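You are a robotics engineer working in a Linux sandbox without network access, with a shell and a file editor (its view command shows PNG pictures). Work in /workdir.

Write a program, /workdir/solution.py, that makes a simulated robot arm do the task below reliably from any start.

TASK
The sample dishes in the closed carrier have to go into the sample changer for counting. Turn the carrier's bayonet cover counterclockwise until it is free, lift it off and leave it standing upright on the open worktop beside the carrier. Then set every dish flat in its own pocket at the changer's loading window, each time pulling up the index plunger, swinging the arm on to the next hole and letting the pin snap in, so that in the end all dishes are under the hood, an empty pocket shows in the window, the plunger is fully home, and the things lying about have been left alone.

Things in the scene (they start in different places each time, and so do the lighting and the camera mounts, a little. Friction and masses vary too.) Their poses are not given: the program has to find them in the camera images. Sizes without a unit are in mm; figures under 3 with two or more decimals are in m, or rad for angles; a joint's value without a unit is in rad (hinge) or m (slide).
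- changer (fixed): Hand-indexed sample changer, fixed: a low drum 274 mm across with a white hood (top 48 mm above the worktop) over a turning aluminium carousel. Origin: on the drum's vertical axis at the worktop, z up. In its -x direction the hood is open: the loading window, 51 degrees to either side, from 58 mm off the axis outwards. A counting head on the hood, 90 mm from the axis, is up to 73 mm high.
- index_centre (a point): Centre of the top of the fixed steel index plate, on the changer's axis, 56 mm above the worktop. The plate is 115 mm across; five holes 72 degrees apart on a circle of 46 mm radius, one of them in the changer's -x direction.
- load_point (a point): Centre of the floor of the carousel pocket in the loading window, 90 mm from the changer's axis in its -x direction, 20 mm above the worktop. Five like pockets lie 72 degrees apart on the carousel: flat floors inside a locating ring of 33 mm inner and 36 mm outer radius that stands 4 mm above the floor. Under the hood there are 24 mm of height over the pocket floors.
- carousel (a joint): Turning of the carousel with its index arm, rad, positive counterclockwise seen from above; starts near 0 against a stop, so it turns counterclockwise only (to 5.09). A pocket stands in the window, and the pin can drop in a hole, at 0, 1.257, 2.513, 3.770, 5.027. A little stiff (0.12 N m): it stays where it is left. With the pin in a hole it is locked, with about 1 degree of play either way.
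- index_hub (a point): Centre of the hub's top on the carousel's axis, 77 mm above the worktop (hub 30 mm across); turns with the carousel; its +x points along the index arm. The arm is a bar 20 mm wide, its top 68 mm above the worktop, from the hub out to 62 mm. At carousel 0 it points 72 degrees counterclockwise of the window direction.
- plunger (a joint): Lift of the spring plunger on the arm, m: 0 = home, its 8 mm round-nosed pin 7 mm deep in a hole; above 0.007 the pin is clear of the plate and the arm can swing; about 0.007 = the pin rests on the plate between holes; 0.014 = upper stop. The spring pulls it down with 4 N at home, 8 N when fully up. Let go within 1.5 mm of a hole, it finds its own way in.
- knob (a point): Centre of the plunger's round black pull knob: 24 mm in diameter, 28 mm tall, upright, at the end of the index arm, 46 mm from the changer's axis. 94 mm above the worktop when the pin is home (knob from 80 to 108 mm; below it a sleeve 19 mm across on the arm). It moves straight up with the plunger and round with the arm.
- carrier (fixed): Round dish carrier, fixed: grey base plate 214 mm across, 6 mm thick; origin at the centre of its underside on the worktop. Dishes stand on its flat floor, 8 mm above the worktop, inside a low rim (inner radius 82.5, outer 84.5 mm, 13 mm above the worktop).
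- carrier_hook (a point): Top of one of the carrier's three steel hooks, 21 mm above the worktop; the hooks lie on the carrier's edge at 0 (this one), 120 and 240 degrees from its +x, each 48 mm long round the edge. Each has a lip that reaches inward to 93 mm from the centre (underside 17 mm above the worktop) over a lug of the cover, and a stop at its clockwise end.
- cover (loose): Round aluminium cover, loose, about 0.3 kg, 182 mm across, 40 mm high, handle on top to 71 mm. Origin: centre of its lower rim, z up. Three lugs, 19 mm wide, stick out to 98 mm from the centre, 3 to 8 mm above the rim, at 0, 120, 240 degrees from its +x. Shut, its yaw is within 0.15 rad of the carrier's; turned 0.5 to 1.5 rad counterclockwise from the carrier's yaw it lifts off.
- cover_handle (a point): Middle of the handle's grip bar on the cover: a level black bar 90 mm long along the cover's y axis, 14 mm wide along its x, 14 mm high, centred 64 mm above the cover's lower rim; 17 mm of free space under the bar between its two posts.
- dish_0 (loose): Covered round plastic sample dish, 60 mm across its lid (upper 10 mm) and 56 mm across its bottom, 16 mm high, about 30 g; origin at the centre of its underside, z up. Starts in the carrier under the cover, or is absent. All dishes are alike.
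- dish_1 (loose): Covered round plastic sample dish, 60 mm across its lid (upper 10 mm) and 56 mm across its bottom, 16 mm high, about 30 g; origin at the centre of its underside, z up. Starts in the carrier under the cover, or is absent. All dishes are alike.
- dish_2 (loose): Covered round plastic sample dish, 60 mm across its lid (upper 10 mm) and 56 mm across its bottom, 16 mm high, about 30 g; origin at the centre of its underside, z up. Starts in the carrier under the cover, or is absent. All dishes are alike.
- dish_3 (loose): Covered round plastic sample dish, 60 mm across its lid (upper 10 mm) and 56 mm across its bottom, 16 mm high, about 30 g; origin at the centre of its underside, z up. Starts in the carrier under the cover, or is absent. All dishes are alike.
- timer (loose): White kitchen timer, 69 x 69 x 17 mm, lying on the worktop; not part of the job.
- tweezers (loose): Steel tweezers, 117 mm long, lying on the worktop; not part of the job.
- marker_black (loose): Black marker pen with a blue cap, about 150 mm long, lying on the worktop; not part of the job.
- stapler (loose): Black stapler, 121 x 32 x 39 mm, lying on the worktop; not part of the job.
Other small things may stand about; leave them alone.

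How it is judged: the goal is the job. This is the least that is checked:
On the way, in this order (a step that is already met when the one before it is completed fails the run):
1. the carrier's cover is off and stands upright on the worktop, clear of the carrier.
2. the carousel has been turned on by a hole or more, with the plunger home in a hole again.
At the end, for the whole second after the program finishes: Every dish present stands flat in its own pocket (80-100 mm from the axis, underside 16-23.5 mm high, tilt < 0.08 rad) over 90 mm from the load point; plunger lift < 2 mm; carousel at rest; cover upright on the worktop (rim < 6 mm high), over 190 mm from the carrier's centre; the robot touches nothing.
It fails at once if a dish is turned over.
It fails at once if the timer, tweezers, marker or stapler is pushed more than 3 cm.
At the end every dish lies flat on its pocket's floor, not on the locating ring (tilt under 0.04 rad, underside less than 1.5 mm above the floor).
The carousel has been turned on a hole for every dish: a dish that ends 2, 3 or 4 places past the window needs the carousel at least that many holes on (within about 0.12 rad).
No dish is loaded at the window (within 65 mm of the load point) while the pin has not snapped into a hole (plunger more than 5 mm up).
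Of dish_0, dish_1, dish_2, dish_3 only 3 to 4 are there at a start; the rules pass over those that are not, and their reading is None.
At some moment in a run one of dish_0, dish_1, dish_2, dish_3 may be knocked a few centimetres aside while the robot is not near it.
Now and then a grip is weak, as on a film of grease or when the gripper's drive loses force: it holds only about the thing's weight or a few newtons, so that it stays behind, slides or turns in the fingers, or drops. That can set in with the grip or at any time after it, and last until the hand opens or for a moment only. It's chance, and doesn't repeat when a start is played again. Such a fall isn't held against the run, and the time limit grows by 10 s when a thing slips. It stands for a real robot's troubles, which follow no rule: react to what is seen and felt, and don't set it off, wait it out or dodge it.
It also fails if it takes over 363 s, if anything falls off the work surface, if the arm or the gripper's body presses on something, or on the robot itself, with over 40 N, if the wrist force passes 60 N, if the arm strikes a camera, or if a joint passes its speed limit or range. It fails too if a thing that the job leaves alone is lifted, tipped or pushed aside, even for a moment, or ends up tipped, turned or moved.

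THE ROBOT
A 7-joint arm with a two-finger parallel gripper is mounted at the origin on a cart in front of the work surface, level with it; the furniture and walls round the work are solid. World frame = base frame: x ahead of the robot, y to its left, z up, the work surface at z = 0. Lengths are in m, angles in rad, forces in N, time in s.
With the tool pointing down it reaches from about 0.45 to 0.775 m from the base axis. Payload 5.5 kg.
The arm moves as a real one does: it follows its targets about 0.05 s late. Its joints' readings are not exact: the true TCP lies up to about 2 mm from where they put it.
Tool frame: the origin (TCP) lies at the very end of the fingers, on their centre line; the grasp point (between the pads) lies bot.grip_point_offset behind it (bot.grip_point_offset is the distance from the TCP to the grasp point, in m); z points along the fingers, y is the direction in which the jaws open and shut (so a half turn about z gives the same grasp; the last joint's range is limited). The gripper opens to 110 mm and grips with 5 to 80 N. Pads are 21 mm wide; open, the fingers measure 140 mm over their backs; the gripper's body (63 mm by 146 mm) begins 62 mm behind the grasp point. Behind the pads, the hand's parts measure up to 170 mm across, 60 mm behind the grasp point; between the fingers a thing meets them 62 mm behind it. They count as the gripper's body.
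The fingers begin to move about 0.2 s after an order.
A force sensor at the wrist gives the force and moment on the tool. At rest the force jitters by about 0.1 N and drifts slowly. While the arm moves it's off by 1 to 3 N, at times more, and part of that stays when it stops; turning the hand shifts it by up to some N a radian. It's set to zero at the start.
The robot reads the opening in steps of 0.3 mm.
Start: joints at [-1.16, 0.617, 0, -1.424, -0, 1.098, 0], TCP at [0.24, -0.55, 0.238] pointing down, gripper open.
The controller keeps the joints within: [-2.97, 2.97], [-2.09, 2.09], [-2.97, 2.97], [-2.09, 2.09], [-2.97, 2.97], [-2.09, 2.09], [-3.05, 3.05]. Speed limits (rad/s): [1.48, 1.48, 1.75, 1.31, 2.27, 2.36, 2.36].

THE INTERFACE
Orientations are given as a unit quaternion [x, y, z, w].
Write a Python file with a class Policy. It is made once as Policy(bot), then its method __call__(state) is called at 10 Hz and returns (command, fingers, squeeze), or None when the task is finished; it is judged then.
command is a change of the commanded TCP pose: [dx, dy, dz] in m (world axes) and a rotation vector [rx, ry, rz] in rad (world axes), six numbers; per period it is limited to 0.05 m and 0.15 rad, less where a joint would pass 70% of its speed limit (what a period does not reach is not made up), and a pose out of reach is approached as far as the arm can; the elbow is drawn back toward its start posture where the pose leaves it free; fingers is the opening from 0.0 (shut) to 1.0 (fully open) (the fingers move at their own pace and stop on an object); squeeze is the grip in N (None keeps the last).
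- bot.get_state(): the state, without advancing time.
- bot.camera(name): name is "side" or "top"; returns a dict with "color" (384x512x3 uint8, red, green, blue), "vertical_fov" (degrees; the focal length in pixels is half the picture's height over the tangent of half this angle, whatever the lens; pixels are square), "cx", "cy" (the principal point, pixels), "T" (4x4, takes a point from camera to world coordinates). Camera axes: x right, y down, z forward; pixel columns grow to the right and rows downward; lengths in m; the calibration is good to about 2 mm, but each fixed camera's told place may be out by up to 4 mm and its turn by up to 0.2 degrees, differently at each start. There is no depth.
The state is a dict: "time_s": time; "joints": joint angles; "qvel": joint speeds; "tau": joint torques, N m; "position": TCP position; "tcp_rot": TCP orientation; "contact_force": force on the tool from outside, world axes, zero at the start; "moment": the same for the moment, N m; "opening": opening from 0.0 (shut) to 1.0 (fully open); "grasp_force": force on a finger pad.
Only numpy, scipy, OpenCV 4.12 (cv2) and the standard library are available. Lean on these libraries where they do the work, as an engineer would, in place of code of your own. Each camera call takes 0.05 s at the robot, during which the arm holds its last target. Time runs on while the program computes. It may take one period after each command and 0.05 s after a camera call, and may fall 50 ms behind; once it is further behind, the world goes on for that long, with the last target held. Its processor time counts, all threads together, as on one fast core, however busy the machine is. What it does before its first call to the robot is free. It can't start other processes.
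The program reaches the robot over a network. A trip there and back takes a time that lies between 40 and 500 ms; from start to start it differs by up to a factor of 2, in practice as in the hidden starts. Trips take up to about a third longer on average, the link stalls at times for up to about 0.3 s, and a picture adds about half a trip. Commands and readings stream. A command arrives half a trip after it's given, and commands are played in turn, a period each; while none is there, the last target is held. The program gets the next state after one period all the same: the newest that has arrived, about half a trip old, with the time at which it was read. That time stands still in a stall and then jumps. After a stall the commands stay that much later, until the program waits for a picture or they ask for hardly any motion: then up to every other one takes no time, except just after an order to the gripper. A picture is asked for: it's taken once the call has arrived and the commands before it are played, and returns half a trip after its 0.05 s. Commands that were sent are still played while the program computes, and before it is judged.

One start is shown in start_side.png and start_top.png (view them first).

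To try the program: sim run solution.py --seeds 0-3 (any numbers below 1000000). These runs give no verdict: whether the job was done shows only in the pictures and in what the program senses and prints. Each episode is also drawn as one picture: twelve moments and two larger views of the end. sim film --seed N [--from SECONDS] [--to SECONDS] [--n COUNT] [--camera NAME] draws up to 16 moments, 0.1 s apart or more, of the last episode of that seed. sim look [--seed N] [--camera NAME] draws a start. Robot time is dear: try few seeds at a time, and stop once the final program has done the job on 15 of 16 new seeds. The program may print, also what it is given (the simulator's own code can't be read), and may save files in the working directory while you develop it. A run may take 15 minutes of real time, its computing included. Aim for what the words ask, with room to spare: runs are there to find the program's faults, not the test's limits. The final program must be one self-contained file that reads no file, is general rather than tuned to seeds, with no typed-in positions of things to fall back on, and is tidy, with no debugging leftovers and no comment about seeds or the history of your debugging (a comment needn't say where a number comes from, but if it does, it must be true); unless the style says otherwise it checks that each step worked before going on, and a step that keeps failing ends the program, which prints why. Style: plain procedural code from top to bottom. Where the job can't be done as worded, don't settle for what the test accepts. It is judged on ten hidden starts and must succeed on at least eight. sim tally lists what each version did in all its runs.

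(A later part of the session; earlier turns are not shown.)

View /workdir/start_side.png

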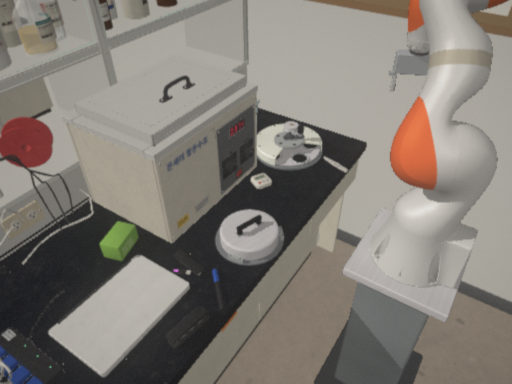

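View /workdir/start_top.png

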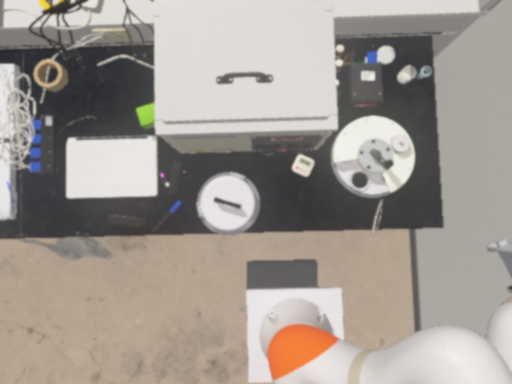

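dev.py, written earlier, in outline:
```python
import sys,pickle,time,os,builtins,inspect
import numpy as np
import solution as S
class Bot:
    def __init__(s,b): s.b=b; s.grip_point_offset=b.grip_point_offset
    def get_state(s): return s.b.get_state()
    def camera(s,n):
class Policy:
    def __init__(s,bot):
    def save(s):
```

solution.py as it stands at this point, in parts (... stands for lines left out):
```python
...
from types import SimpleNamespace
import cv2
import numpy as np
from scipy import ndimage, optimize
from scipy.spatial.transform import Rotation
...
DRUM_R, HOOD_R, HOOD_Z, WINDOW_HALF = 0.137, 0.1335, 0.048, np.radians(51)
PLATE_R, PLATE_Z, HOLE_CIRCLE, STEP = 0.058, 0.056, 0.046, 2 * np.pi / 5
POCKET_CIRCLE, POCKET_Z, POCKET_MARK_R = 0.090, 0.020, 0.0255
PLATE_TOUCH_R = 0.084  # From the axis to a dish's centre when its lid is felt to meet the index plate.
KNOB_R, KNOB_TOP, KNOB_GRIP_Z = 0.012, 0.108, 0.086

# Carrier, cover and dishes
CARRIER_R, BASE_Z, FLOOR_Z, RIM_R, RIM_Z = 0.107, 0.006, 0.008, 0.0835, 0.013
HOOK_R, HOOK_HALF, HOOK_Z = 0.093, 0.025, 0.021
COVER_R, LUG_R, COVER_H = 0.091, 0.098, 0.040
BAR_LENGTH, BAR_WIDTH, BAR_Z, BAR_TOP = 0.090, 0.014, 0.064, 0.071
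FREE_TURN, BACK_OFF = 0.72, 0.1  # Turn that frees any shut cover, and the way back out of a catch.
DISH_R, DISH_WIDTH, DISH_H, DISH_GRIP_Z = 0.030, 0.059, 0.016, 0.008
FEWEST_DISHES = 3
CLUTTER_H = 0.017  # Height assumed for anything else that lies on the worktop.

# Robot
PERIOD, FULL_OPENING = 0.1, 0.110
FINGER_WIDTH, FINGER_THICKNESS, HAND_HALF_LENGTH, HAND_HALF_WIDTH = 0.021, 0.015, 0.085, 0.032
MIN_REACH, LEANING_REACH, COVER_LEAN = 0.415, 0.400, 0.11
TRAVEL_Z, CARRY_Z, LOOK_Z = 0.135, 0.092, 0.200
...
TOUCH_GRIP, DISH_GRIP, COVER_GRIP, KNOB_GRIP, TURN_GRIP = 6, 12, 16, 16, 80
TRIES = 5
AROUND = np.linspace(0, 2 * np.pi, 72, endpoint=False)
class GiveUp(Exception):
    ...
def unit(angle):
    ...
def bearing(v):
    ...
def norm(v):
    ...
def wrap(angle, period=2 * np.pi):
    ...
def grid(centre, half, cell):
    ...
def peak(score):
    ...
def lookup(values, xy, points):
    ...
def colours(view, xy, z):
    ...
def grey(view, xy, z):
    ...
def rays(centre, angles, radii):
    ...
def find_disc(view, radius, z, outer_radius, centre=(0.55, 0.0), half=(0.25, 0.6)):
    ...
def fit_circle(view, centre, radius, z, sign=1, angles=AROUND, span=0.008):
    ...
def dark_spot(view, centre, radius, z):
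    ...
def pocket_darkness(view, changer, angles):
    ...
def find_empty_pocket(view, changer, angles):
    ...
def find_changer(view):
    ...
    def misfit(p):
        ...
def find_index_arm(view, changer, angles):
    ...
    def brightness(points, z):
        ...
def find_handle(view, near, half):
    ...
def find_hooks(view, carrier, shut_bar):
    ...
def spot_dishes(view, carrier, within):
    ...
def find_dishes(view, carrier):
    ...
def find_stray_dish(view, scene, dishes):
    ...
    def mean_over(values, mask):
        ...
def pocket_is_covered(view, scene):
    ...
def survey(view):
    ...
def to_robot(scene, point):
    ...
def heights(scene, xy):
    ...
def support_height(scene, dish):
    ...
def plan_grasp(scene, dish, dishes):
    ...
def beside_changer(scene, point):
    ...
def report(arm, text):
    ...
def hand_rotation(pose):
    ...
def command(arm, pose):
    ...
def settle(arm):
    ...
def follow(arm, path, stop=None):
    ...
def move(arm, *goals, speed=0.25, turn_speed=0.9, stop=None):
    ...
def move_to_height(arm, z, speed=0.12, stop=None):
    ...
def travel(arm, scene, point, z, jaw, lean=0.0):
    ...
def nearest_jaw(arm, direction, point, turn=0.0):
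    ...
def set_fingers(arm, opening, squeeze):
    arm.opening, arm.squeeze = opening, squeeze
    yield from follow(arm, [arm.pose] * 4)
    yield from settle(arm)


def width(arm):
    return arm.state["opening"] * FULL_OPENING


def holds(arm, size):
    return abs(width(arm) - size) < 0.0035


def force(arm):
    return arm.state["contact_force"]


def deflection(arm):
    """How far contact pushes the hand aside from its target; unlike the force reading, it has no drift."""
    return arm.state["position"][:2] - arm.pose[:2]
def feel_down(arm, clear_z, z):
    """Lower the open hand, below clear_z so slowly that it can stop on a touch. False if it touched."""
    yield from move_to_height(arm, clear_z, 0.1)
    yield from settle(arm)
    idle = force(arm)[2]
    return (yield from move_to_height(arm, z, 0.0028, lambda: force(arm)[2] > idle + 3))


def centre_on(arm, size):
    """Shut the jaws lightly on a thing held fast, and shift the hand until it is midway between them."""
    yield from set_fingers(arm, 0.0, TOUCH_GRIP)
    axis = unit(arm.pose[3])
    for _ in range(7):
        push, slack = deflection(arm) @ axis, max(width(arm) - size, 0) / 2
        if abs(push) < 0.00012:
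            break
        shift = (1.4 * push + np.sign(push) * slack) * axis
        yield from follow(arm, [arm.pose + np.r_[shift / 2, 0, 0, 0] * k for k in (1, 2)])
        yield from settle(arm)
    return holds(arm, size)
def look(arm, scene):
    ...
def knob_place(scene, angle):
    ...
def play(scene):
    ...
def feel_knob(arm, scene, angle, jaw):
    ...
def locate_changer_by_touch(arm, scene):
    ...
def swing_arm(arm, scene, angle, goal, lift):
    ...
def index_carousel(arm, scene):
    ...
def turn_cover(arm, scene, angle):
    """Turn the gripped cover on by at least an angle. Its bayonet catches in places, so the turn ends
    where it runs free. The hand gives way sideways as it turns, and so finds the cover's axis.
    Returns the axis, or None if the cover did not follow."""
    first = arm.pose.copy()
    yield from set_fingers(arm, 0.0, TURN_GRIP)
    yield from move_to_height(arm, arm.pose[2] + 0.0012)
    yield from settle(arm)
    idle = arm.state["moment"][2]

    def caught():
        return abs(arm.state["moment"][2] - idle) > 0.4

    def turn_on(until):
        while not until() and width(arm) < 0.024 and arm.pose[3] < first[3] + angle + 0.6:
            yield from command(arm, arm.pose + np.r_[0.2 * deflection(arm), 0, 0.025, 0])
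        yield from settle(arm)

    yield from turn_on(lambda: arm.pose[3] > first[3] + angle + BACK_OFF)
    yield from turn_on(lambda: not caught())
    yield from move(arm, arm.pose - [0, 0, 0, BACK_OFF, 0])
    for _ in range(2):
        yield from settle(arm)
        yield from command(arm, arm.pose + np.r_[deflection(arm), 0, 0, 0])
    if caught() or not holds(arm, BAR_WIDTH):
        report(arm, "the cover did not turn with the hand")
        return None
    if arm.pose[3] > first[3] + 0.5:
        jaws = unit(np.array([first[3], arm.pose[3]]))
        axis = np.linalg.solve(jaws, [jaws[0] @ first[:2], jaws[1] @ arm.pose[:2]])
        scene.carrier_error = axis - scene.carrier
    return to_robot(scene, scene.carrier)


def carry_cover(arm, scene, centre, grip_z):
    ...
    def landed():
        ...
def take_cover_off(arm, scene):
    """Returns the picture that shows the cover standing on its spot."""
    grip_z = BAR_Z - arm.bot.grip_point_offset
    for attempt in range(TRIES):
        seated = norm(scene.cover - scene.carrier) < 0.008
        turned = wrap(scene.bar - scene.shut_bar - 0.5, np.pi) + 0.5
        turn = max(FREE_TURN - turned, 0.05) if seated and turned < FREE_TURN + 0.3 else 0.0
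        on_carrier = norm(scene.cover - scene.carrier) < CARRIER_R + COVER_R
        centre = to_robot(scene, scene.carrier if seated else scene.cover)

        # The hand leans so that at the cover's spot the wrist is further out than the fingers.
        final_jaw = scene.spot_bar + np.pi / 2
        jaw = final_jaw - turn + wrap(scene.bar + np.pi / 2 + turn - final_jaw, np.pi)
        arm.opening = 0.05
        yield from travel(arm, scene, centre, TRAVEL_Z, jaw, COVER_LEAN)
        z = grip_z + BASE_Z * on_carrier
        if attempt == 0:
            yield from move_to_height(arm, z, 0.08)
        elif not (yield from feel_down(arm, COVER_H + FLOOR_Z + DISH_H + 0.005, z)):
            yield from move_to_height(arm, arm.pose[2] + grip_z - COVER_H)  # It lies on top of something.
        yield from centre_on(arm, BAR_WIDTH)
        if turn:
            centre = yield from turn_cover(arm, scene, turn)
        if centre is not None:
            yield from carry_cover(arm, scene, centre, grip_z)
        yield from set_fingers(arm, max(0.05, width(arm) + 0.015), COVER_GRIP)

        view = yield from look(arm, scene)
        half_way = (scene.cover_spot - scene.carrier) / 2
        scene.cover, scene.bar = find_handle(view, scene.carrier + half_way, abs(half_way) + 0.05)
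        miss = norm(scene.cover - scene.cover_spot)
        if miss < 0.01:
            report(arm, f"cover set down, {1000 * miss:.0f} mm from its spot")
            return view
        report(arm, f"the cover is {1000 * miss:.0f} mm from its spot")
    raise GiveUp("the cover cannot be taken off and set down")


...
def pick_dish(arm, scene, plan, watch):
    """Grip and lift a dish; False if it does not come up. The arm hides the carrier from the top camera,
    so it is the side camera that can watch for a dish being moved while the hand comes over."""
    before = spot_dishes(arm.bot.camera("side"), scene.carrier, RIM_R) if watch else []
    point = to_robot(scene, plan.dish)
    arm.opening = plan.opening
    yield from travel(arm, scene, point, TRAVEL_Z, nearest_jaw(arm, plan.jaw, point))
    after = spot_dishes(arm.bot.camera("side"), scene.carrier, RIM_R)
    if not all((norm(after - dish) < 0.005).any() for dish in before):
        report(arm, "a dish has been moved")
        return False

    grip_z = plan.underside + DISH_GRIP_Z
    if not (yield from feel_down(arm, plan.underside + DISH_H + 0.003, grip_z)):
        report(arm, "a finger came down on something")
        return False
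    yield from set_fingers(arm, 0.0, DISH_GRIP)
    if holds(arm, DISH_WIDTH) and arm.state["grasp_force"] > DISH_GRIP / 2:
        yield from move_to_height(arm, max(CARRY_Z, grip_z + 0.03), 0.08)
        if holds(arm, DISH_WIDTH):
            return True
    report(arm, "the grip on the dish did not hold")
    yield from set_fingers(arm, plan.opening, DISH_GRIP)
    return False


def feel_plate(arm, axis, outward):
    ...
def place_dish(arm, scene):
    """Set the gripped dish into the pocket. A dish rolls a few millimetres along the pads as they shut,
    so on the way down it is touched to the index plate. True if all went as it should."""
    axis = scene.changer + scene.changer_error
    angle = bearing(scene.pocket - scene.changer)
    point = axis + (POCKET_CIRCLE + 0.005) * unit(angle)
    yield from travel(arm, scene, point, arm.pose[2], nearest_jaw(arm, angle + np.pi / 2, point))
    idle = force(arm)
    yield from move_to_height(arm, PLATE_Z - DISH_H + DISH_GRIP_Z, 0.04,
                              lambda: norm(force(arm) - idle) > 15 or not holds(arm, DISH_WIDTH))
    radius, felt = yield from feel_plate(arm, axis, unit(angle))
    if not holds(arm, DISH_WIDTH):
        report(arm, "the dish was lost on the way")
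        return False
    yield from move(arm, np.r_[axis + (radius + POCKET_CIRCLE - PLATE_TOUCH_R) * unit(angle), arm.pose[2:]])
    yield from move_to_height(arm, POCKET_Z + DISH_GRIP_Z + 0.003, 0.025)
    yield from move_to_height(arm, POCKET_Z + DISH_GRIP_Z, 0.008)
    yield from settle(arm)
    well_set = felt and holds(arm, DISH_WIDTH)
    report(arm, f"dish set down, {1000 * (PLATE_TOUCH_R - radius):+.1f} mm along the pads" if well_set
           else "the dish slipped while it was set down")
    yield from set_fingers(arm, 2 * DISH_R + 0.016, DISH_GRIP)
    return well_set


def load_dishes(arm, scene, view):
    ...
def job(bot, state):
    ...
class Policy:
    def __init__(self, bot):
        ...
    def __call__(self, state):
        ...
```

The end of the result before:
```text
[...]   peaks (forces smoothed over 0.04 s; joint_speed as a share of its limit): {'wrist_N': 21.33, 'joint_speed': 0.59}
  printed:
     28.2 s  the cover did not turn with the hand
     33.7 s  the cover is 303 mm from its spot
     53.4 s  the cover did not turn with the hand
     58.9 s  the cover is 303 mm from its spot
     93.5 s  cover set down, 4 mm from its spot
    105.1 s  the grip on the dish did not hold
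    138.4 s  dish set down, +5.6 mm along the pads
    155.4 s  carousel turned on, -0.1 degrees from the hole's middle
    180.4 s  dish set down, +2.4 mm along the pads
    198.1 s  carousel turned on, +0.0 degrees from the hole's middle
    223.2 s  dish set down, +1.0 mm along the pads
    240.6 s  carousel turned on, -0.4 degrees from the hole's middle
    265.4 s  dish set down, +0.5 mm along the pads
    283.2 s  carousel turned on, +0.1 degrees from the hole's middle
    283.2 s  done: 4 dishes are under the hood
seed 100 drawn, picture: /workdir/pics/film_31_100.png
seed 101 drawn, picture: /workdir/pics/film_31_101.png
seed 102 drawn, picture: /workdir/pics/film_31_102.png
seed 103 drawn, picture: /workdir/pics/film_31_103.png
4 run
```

```bash
cd /workdir; cat > cov.py <<'E'
import sys
sys.path.insert(0,'/workdir')
import dev
def stop(*a):
    raise dev.S.GiveUp('cover test over'); yield
dev.S.carry_cover=stop
Policy=dev.Policy
E
sim run cov.py --seeds 100,103 | tee d/out; for f in $(grep -o "d/run_[0-9]*" d/out); do grep turn_cover $f.txt | awk 'NR%2{print $1,"d",$3-$7,$4-$8,$5,"j",$11,"F",$13,$14,$15,"M",$17,"o",$19,"g",$21}' | head -90; echo; done
```

```text
seed 100: ran (30.11 s, 0.08 s of it while the program computed)
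  peaks (forces smoothed over 0.04 s; joint_speed as a share of its limit): {'wrist_N': 14.69, 'joint_speed': 0.53}
  printed:
    d/run_4696.pkl
    28.6  28.6 s  stopped: cover test over
    err [2.9 5.7] [2.  6.6]
seed 103: ran (77.71 s, 0.08 s of it while the program computed)
  peaks (forces smoothed over 0.04 s; joint_speed as a share of its limit): {'wrist_N': 14.3, 'joint_speed': 0.59}
  printed:
    d/run_4265.pkl
    27.9  27.9 s  the cover did not turn with the hand
    33.8  33.4 s  the cover is 304 mm from its spot
    51.9  51.9 s  the cover did not turn with the hand
    57.7  57.4 s  the cover is 304 mm from its spot
    76.2  76.2 s  stopped: cover test over
    err [-0.2 -6.6] [-1.2 -6.4]
seed 100 drawn, picture: /workdir/pics/film_33_100.png
seed 103 drawn, picture: /workdir/pics/film_33_103.png
2 run
18.97 d -0.04 0.03 57.50 j 0.80 F -0.43 0.58 0.45 M -0.02 o 13.9 g 6.0
19.17 d 0.01 -0.02 57.48 j 0.80 F 0.20 -0.05 -0.42 M -0.03 o 13.9 g 6.0
19.36 d 0 -0.02 57.47 j 0.80 F 0.50 -0.27 -1.04 M -0.00 o 13.6 g 80.0
19.95 d -0.05 0.01 57.47 j 0.80 F -0.20 0.38 -0.73 M 0.01 o 13.6 g 80.0
20.15 d -0.01 -0.04 57.47 j 0.80 F 0.18 -0.46 -1.20 M 0.01 o 13.6 g 80.0
20.35 d -0.08 -0.05 57.73 j 0.80 F 0.19 0.25 -3.64 M 0.00 o 13.6 g 80.0
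20.93 d -0.09 -0.05 58.60 j 0.80 F 0.05 -0.01 -3.59 M 0.00 o 13.6 g 80.0
21.13 d -0.03 -0.07 58.60 j 0.85 F 0.15 0.04 -3.79 M 0.00 o 13.6 g 80.0
21.33 d -0.06 -0.01 58.61 j 0.90 F 0.04 -0.34 -4.02 M -0.01 o 13.6 g 80.0
21.53 d -0.04 -0.04 58.60 j 0.95 F 0.44 0.48 -3.75 M 0.00 o 13.6 g 80.0
21.73 d -0.04 -0.03 58.60 j 1.00 F 0.24 0.23 -3.39 M 0.00 o 13.6 g 80.0
21.93 d 0.12 0.09 58.67 j 1.05 F 1.88 2.34 -3.46 M -0.64 o 13.6 g 80.2
22.13 d 0.1 0.06 58.69 j 1.10 F 1.91 2.97 -3.44 M -1.74 o 13.6 g 81.7
22.33 d 0.09 0.06 58.68 j 1.15 F 0.79 3.68 -3.24 M -2.52 o 13.9 g 85.3
22.53 d 0.18 0.01 58.69 j 1.20 F 2.22 2.68 -3.61 M -2.67 o 14.5 g 88.0
22.73 d 0.26 -0.07 58.69 j 1.25 F 3.81 0.36 -3.70 M -2.80 o 15.1 g 91.0
22.93 d 0.21 -0.05 58.68 j 1.30 F 3.21 1.37 -3.79 M -3.51 o 15.4 g 99.7
23.13 d 0.29 -0.1 58.71 j 1.35 F 4.65 -0.11 -3.23 M -3.56 o 16.0 g 103.0
23.32 d -0.16 -0.01 58.64 j 1.40 F -0.02 0.16 -4.08 M -0.00 o 13.6 g 80.0
23.53 d -0.04 -0.02 58.60 j 1.45 F 0.50 0.23 -3.60 M -0.00 o 13.6 g 80.0
23.73 d -0.06 0.06 58.61 j 1.50 F -0.05 2.64 -3.62 M -0.19 o 13.6 g 80.0
23.93 d 0.19 0.35 58.73 j 1.55 F 2.74 8.30 -3.72 M -0.69 o 13.6 g 80.1
24.13 d 0.26 0.41 58.81 j 1.60 F 4.02 9.90 -3.37 M -1.51 o 13.6 g 80.9
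24.33 d 0.23 0.4 58.81 j 1.63 F 2.33 9.25 -2.60 M -2.38 o 13.6 g 83.6
24.93 d 0.35 0.36 58.79 j 1.65 F 3.27 7.28 -2.47 M -2.72 o 14.5 g 87.8
25.13 d 0.26 0.2 58.77 j 1.70 F 4.14 7.05 -3.27 M -2.72 o 14.5 g 87.9
25.33 d 0.18 0.2 58.75 j 1.75 F 3.14 6.09 -3.24 M -3.15 o 14.8 g 92.4
25.53 d 0.28 0.13 58.75 j 1.80 F 4.55 5.57 -3.48 M -3.42 o 15.4 g 97.7
25.73 d 0.41 0.14 58.78 j 1.85 F 6.41 5.19 -4.49 M -3.18 o 16.0 g 97.3
25.93 d 0.34 0.15 58.78 j 1.90 F 5.74 6.04 -3.71 M -3.51 o 16.3 g 102.0
26.52 d -0.22 0.37 58.65 j 1.90 F -2.62 5.83 -1.52 M -0.42 o 13.6 g 80.0
26.72 d -0.19 0.33 58.65 j 1.87 F -2.33 5.62 -1.74 M -0.40 o 13.6 g 80.0
26.92 d -0.17 0.34 58.65 j 1.83 F -1.23 5.11 -2.50 M -0.23 o 13.6 g 80.0
27.12 d -0.09 0.05 58.61 j 1.80 F 0.76 1.24 -3.48 M 0.01 o 13.6 g 80.0
27.70 d -0.08 0.37 58.65 j 1.80 F -0.53 5.55 -3.37 M 0.01 o 13.6 g 80.0
27.90 d 0.02 -0.02 58.66 j 1.80 F -0.41 5.04 -3.17 M 0.03 o 13.6 g 80.0
28.48 d 0 0 58.62 j 1.80 F -0.18 3.26 -3.54 M -0.00 o 13.6 g 80.0

19.68 d -0.09 -0.05 57.47 j 0.04 F -0.78 -0.65 0.25 M -0.04 o 13.9 g 6.0
19.88 d -0.09 0.03 57.49 j 0.04 F -1.76 -0.59 0.90 M 0.22 o 13.6 g 80.0
20.07 d -0.12 0.03 57.49 j 0.04 F -1.08 0.24 1.11 M 0.07 o 13.6 g 79.9
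20.62 d -0.09 -0.01 57.49 j 0.04 F -0.89 -0.59 1.46 M 0.06 o 13.6 g 79.9
20.82 d -0.12 0.06 57.50 j 0.04 F -1.30 0.68 1.66 M 0.07 o 13.6 g 79.9
21.02 d -0.21 -0.03 57.76 j 0.04 F -1.11 -0.05 -2.55 M -0.00 o 13.6 g 79.9
21.57 d -0.17 -0.06 58.60 j 0.04 F -1.06 -0.18 -2.71 M -0.00 o 13.6 g 79.9
21.77 d -0.11 -0.01 58.60 j 0.09 F -0.85 -0.02 -2.75 M 0.01 o 13.6 g 79.9
21.96 d -0.13 0.01 58.60 j 0.14 F -1.63 0.73 -2.80 M -0.13 o 13.6 g 79.9
22.17 d -0.09 -0.02 58.60 j 0.19 F -1.67 1.14 -2.91 M -1.19 o 13.6 g 80.7
22.37 d -0.03 -0.05 58.61 j 0.24 F -1.10 1.07 -2.89 M -1.99 o 13.9 g 83.1
22.57 d 0 -0.06 58.62 j 0.29 F -0.24 1.11 -2.53 M -2.56 o 14.2 g 86.8
22.77 d 0 0.02 58.65 j 0.34 F -1.03 2.94 -2.90 M -2.79 o 14.8 g 90.2
22.97 d 0.04 -0.06 58.66 j 0.39 F -0.60 0.67 -1.28 M -2.81 o 15.1 g 92.0
23.17 d -0.01 -0.03 58.65 j 0.44 F -0.43 0.80 -3.04 M -0.00 o 13.3 g 79.8
23.36 d -0.05 -0.01 58.63 j 0.49 F 0.11 -0.35 -2.69 M 0.00 o 13.6 g 79.8
23.57 d -0.04 -0.02 58.63 j 0.54 F 0.06 0.15 -2.73 M 0.00 o 13.6 g 79.8
23.77 d -0.04 -0.02 58.63 j 0.59 F -0.07 0.74 -2.92 M 0.01 o 13.6 g 79.8
23.97 d -0.03 -0.01 58.62 j 0.64 F -0.18 -0.00 -2.91 M 0.00 o 13.6 g 79.8
24.17 d 0.01 0.03 58.65 j 0.69 F 0.52 1.37 -2.42 M -0.68 o 13.6 g 80.0
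24.36 d 0.04 -0.01 58.67 j 0.74 F 0.14 1.38 -2.77 M -1.60 o 13.6 g 81.5
24.57 d 0.04 -0.01 58.66 j 0.79 F 0.10 1.51 -3.09 M -2.29 o 13.9 g 84.8
24.77 d 0.11 -0.07 58.66 j 0.84 F 0.61 0.51 -2.29 M -2.36 o 14.5 g 86.3
24.97 d 0.11 -0.09 58.66 j 0.86 F 0.69 0.78 -2.77 M -2.96 o 14.8 g 92.3
25.52 d -0.05 0.1 58.65 j 0.86 F -0.09 2.16 -2.75 M -0.04 o 13.6 g 79.9
26.05 d -0.05 0.14 58.66 j 0.85 F -0.12 2.56 -2.59 M -0.02 o 13.6 g 79.9
26.25 d -0.05 0.09 58.64 j 0.81 F -0.03 2.12 -2.85 M -0.02 o 13.6 g 79.9
26.45 d -0.03 0.13 58.65 j 0.77 F 0.19 1.99 -2.52 M 0.46 o 13.6 g 80.0
26.65 d -0.04 0.14 58.66 j 0.76 F 0.38 2.30 -2.61 M 1.38 o 13.6 g 81.0
27.20 d 0 0 58.66 j 0.76 F -0.06 1.86 -2.38 M 1.97 o 13.6 g 82.5
27.74 d -0.04 0.05 58.65 j 0.76 F 1.01 -0.37 -2.55 M 1.99 o 13.6 g 82.5
44.80 d 0.07 0.04 57.53 j 0.79 F 1.04 1.11 -0.26 M 0.07 o 14.2 g 6.0
45.00 d 0.04 0.09 57.53 j 0.79 F 0.92 1.51 -0.11 M 0.07 o 14.2 g 6.0
45.21 d 0.05 0.11 57.53 j 0.79 F 0.75 1.79 -0.34 M 0.15 o 13.9 g 13.2
45.77 d 0.04 0.1 57.52 j 0.79 F 0.77 1.80 -0.34 M 0.16 o 13.9 g 13.2
45.97 d 0.05 0.11 57.53 j 0.79 F 0.79 1.69 -0.33 M 0.16 o 13.9 g 13.2
46.17 d 0.07 0.09 57.89 j 0.79 F 0.80 1.64 -1.10 M 0.15 o 13.9 g 13.2
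46.70 d 0.07 0.08 58.72 j 0.79 F 1.31 1.35 -0.99 M 0.16 o 13.9 g 13.2
46.91 d 0.05 0.04 58.72 j 0.84 F 1.29 1.45 -1.13 M 0.15 o 13.9 g 13.2
47.10 d 0.01 0 58.72 j 0.89 F 0.58 1.38 -0.24 M -0.01 o 13.9 g 13.2
47.31 d -0.01 -0.02 58.70 j 0.94 F 0.02 0.13 -0.23 M -0.24 o 14.5 g 13.2
47.86 d -0.06 -0.08 58.69 j 0.94 F -0.71 -0.38 -0.11 M -0.27 o 16.0 g 13.2
48.06 d -0.06 -0.04 58.68 j 0.99 F -0.76 -0.39 -0.38 M -0.26 o 16.0 g 13.2
48.25 d -0.02 -0.06 58.69 j 1.04 F -0.75 -0.41 -0.43 M -0.28 o 16.3 g 13.2
48.46 d -0.06 -0.04 58.68 j 1.09 F -1.00 -0.89 -0.39 M -0.29 o 17.4 g 13.2
48.66 d -0.07 -0.06 58.67 j 1.14 F -1.32 -0.86 -0.18 M -0.29 o 18.6 g 13.2
48.86 d -0.08 -0.07 58.66 j 1.19 F -1.27 -0.76 -0.35 M -0.31 o 19.8 g 13.3
49.06 d -0.07 -0.07 58.66 j 1.24 F -1.62 -0.90 -0.02 M -0.32 o 21.3 g 13.3
49.26 d -0.08 -0.08 58.66 j 1.29 F -2.00 -1.01 -0.33 M -0.34 o 22.8 g 13.3
49.46 d -0.1 -0.11 58.66 j 1.32 F -1.40 -1.01 0.20 M -0.37 o 24.2 g 13.3
49.99 d -0.16 -0.14 58.66 j 1.31 F -1.78 -1.01 -0.05 M -0.39 o 26.3 g 13.2
50.19 d -0.13 -0.18 58.66 j 1.27 F -1.45 -1.59 -0.28 M -0.38 o 26.3 g 13.2
50.39 d -0.13 -0.14 58.66 j 1.23 F -1.18 -1.28 0.03 M -0.37 o 26.0 g 13.2
50.59 d -0.09 -0.13 58.67 j 1.22 F -1.24 -0.49 -0.28 M -0.36 o 24.5 g 13.2
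51.18 d 0 0 58.68 j 1.22 F -1.30 0.00 0.07 M -0.35 o 23.1 g 13.2
51.71 d -0.03 -0.03 58.69 j 1.22 F -0.39 0.40 -0.59 M -0.37 o 23.1 g 13.2
68.57 d 0.02 0.07 57.43 j 0.80 F 1.63 1.87 -4.69 M 0.10 o 14.2 g 6.0
68.77 d 0 0.08 57.42 j 0.80 F -2.56 -5.63 2.34 M 0.81 o 13.6 g 80.3
68.97 d -0.23 -0.2 57.44 j 0.80 F -2.78 -3.42 1.20 M 0.55 o 13.6 g 80.1
69.51 d -0.24 -0.2 57.43 j 0.80 F -2.77 -3.23 1.14 M 0.55 o 13.6 g 80.1
69.71 d -0.24 -0.19 57.44 j 0.80 F -2.68 -3.46 1.22 M 0.56 o 13.6 g 80.1
69.91 d -0.21 -0.1 57.68 j 0.80 F 0.42 0.11 -9.96 M 0.46 o 13.6 g 80.1
70.44 d -0.2 -0.08 58.41 j 0.80 F 1.20 0.63 -12.75 M 0.47 o 13.6 g 80.1
70.65 d -0.12 -0.05 58.42 j 0.85 F 1.03 0.82 -12.95 M 0.47 o 13.6 g 80.1
70.85 d -0.09 -0.03 58.43 j 0.90 F 0.22 0.76 -7.77 M -0.30 o 13.6 g 80.0
71.05 d 0.02 0.02 58.65 j 0.95 F 0.35 0.99 -3.00 M -0.02 o 13.6 g 79.9
71.58 d -0.06 -0.04 58.63 j 0.95 F 0.19 0.12 -2.65 M -0.00 o 13.6 g 79.9
71.79 d -0.04 -0.02 58.62 j 1.00 F 0.03 0.11 -2.93 M -0.00 o 13.6 g 79.9
71.99 d -0.04 -0.03 58.63 j 1.05 F 0.07 0.20 -3.09 M -0.00 o 13.6 g 79.9
72.19 d -0.03 -0.01 58.62 j 1.10 F -0.15 0.26 -2.25 M -0.01 o 13.6 g 79.9
72.38 d 0 0.02 58.65 j 1.15 F 0.75 1.76 -3.25 M -0.08 o 13.6 g 79.9
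72.59 d 0.05 0.13 58.67 j 1.20 F 1.16 3.76 -2.91 M -0.74 o 13.6 g 80.2
72.79 d 0.06 0.09 58.68 j 1.25 F 0.52 4.14 -2.90 M -1.79 o 13.6 g 81.6
72.99 d 0.09 0.06 58.68 j 1.30 F 2.04 2.83 -2.77 M -1.93 o 13.6 g 82.5
73.19 d 0.08 0 58.67 j 1.35 F 1.11 2.37 -3.24 M -2.72 o 14.2 g 87.8
73.39 d -0.01 0.04 58.67 j 1.40 F -1.09 3.32 -2.10 M -2.85 o 14.8 g 90.4
73.59 d 0.01 0.09 58.65 j 1.45 F -0.83 4.67 -2.86 M -2.73 o 14.8 g 89.3
73.79 d -0.09 0.1 58.63 j 1.47 F -0.20 1.36 -2.43 M -0.04 o 13.6 g 79.8
74.33 d -0.07 -0.03 58.62 j 1.46 F -0.00 0.36 -2.80 M -0.01 o 13.6 g 79.8
74.54 d -0.06 -0.02 58.63 j 1.42 F -0.05 0.34 -2.79 M 0.00 o 13.6 g 79.8
74.73 d -0.08 -0.02 58.62 j 1.38 F 0.33 0.53 -2.69 M -0.00 o 13.6 g 79.8
74.94 d -0.04 0.03 58.64 j 1.37 F 0.14 1.43 -2.83 M 0.04 o 13.6 g 79.8
75.48 d 0 0 58.65 j 1.37 F -1.35 3.87 -2.39 M 0.34 o 13.6 g 79.9
76.02 d -0.08 0.12 58.64 j 1.37 F -0.14 2.04 -2.95 M 0.33 o 13.6 g 79.9
```

```bash
cd /workdir; python3 - <<'E'
s=open('solution.py').read()
def rep(a,b):
    global s
    assert s.count(a)==1,a
    s=s.replace(a,b)
def between(a,b,new):
    global s
    i=s.index(a); j=s.index(b,i); s=s[:i]+new+s[j:]
between('''    yield from settle(arm)
    idle = arm.state["moment"][2]''','''    if caught() or not holds(arm, BAR_WIDTH):''','''    yield from settle(arm)

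    def caught():
        return abs(arm.state["moment"][2]) > 0.25

    def turn_on(until):
        while not until() and width(arm) < 0.024 and arm.pose[3] < first[3] + angle + 0.5:
            yield from command(arm, arm.pose + np.r_[0.2 * deflection(arm), 0, 0.025, 0])
        yield from settle(arm)

    yield from turn_on(lambda: arm.pose[3] > first[3] + angle)
    yield from turn_on(lambda: not caught())
    for _ in range(2):
        twist = arm.state["moment"][2]
        relief = twist / TWIST_STIFFNESS + 0.06 * np.sign(twist) if caught() else 0.0
        yield from move(arm, arm.pose + np.r_[deflection(arm), 0, relief, 0])
        yield from settle(arm)
''')
rep("FREE_TURN, BACK_OFF = 0.72, 0.1  # Turn that frees any shut cover, and the way back out of a catch.\n","FREE_TURN = 0.8  # Frees any shut cover, with some to spare.\n")
rep("TRIES = 5","TWIST_STIFFNESS = 20  # N m per rad, of the turning grip on the handle.\nTRIES = 5")
rep('''    well_set = felt and holds(arm, DISH_WIDTH)
    report(arm, f"dish set down, {1000 * (PLATE_TOUCH_R - radius):+.1f} mm along the pads" if well_set
           else "the dish slipped while it was set down")
''','''    well_set = felt and holds(arm, DISH_WIDTH)
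    if well_set:
        report(arm, f"dish set down, {1000 * (PLATE_TOUCH_R - radius):+.1f} mm along the pads")
    else:
        report(arm, f"the dish slid in the fingers ({arm.state['grasp_force']:.1f} N grip, plate felt: {felt})")
''')
rep('''report(arm, "the cover did not turn with the hand")''','''report(arm, f"the cover did not turn with the hand ({arm.state['grasp_force']:.0f} N grip)")''')
rep('''report(arm, "the grip on the dish did not hold")''','''report(arm, f"the grip on the dish did not hold ({arm.state['grasp_force']:.1f} N)")''')
rep("seated and turned < FREE_TURN + 0.3","seated and turned < FREE_TURN + 0.1")
open('solution.py','w').write(s)
E
sim run solution.py --seeds 200-203
```

```text
seed 200: ran (176.45 s, 0.05 s of it while the program computed)
  peaks (forces smoothed over 0.04 s; joint_speed as a share of its limit): {'wrist_N': 16.85, 'joint_speed': 0.49}
  printed:
     45.2 s  cover set down, 3 mm from its spot
     70.7 s  dish set down, +0.9 mm along the pads
     87.9 s  carousel turned on, -0.3 degrees from the hole's middle
    113.4 s  dish set down, -0.4 mm along the pads
    131.5 s  carousel turned on, -0.1 degrees from the hole's middle
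    156.7 s  dish set down, -2.1 mm along the pads
    174.7 s  carousel turned on, -0.2 degrees from the hole's middle
    174.7 s  done: 3 dishes are under the hood
seed 201: ran (195.1 s)
  peaks (forces smoothed over 0.04 s; joint_speed as a share of its limit): {'wrist_N': 20.81, 'joint_speed': 0.64}
  printed:
     39.1 s  cover set down, 1 mm from its spot
     63.1 s  dish set down, +1.7 mm along the pads
     80.0 s  carousel turned on, -0.5 degrees from the hole's middle
    103.6 s  dish set down, -0.5 mm along the pads
    123.0 s  carousel turned on, -0.3 degrees from the hole's middle
    150.8 s  the dish slid in the fingers (12.0 N grip, plate felt: False)
    154.6 s  a dish lies astray at [ 0.515 -0.254]
    176.6 s  dish set down, +8.0 mm along the pads
    193.5 s  carousel turned on, -0.1 degrees from the hole's middle
    193.5 s  done: 3 dishes are under the hood
seed 202: ran (184.14 s)
  peaks (forces smoothed over 0.04 s; joint_speed as a share of its limit): {'wrist_N': 25.51, 'joint_speed': 0.5}
  printed:
     41.2 s  cover set down, 4 mm from its spot
     66.2 s  dish set down, +2.5 mm along the pads
     82.2 s  carousel turned on, -0.4 degrees from the hole's middle
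     93.4 s  the grip on the dish did not hold (5.6 N)
    122.8 s  dish set down, +0.2 mm along the pads
    142.2 s  carousel turned on, +0.0 degrees from the hole's middle
    165.1 s  dish set down, +0.1 mm along the pads
    182.5 s  carousel turned on, -0.1 degrees from the hole's middle
    182.5 s  done: 3 dishes are under the hood
seed 203: ran (172.19 s, 0.05 s of it while the program computed)
  peaks (forces smoothed over 0.04 s; joint_speed as a share of its limit): {'wrist_N': 13.55, 'joint_speed': 0.52}
  printed:
     43.2 s  cover set down, 1 mm from its spot
     68.0 s  dish set down, -2.0 mm along the pads
     85.3 s  carousel turned on, -0.4 degrees from the hole's middle
    109.9 s  dish set down, +0.2 mm along the pads
    127.9 s  carousel turned on, +0.1 degrees from the hole's middle
    152.6 s  dish set down, +0.3 mm along the pads
    170.4 s  carousel turned on, -0.3 degrees from the hole's middle
    170.4 s  done: 3 dishes are under the hood
seed 200 drawn, picture: /workdir/pics/film_37_200.png
seed 201 drawn, picture: /workdir/pics/film_37_201.png
seed 202 drawn, picture: /workdir/pics/film_37_202.png
seed 203 drawn, picture: /workdir/pics/film_37_203.png
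4 run
```

```bash
cd /workdir; cat > seat.py <<'E'
import sys,subprocess,cv2,numpy as np,re
# usage: seat.py seed:t,t,... ; zoom on the changer in the clean film frames
rows=[]
for a in sys.argv[1:]:
    seed,ts=a.split(':');row=[];box=None
    for t in ts.split(','):
        t=float(t);o=subprocess.run(f'sim film --seed {seed} --from {t} --to {t+.1} --n 1 --camera top',shell=True,capture_output=True,text=True).stdout
        im=cv2.imread(o.split()[-1])
        if box is None:
            g=im[:,:600].mean(2).astype(np.float32);r=np.hypot(*np.mgrid[-56:57,-56:57]);k=((r>32)&(r<44))/((r>32)&(r<44)).sum()-((r>50)&(r<56))/((r>50)&(r<56)).sum()
            sc=cv2.filter2D(g,-1,k);sc[:,:370]=0;sc[:120]=0;sc[260:]=0;box=np.unravel_index(sc.argmax(),sc.shape)
        y,x=box;c=cv2.resize(im[y-2:y+54,x-48:x+22],None,fx=6,fy=6,interpolation=cv2.INTER_CUBIC);cv2.putText(c,f'{seed} {t}',(3,18),0,.6,(0,0,255),2);row.append(c)
    rows.append(np.hstack((row+[0*row[0]]*4)[:4]))
cv2.imwrite('d/m.png',np.vstack(rows))
E
python3 seat.py 200:74.5,117,160.5 201:67,107.5,154.5,180.5 202:70,126.5,169 203:72,114,156.5
```

View /workdir/d/m.png

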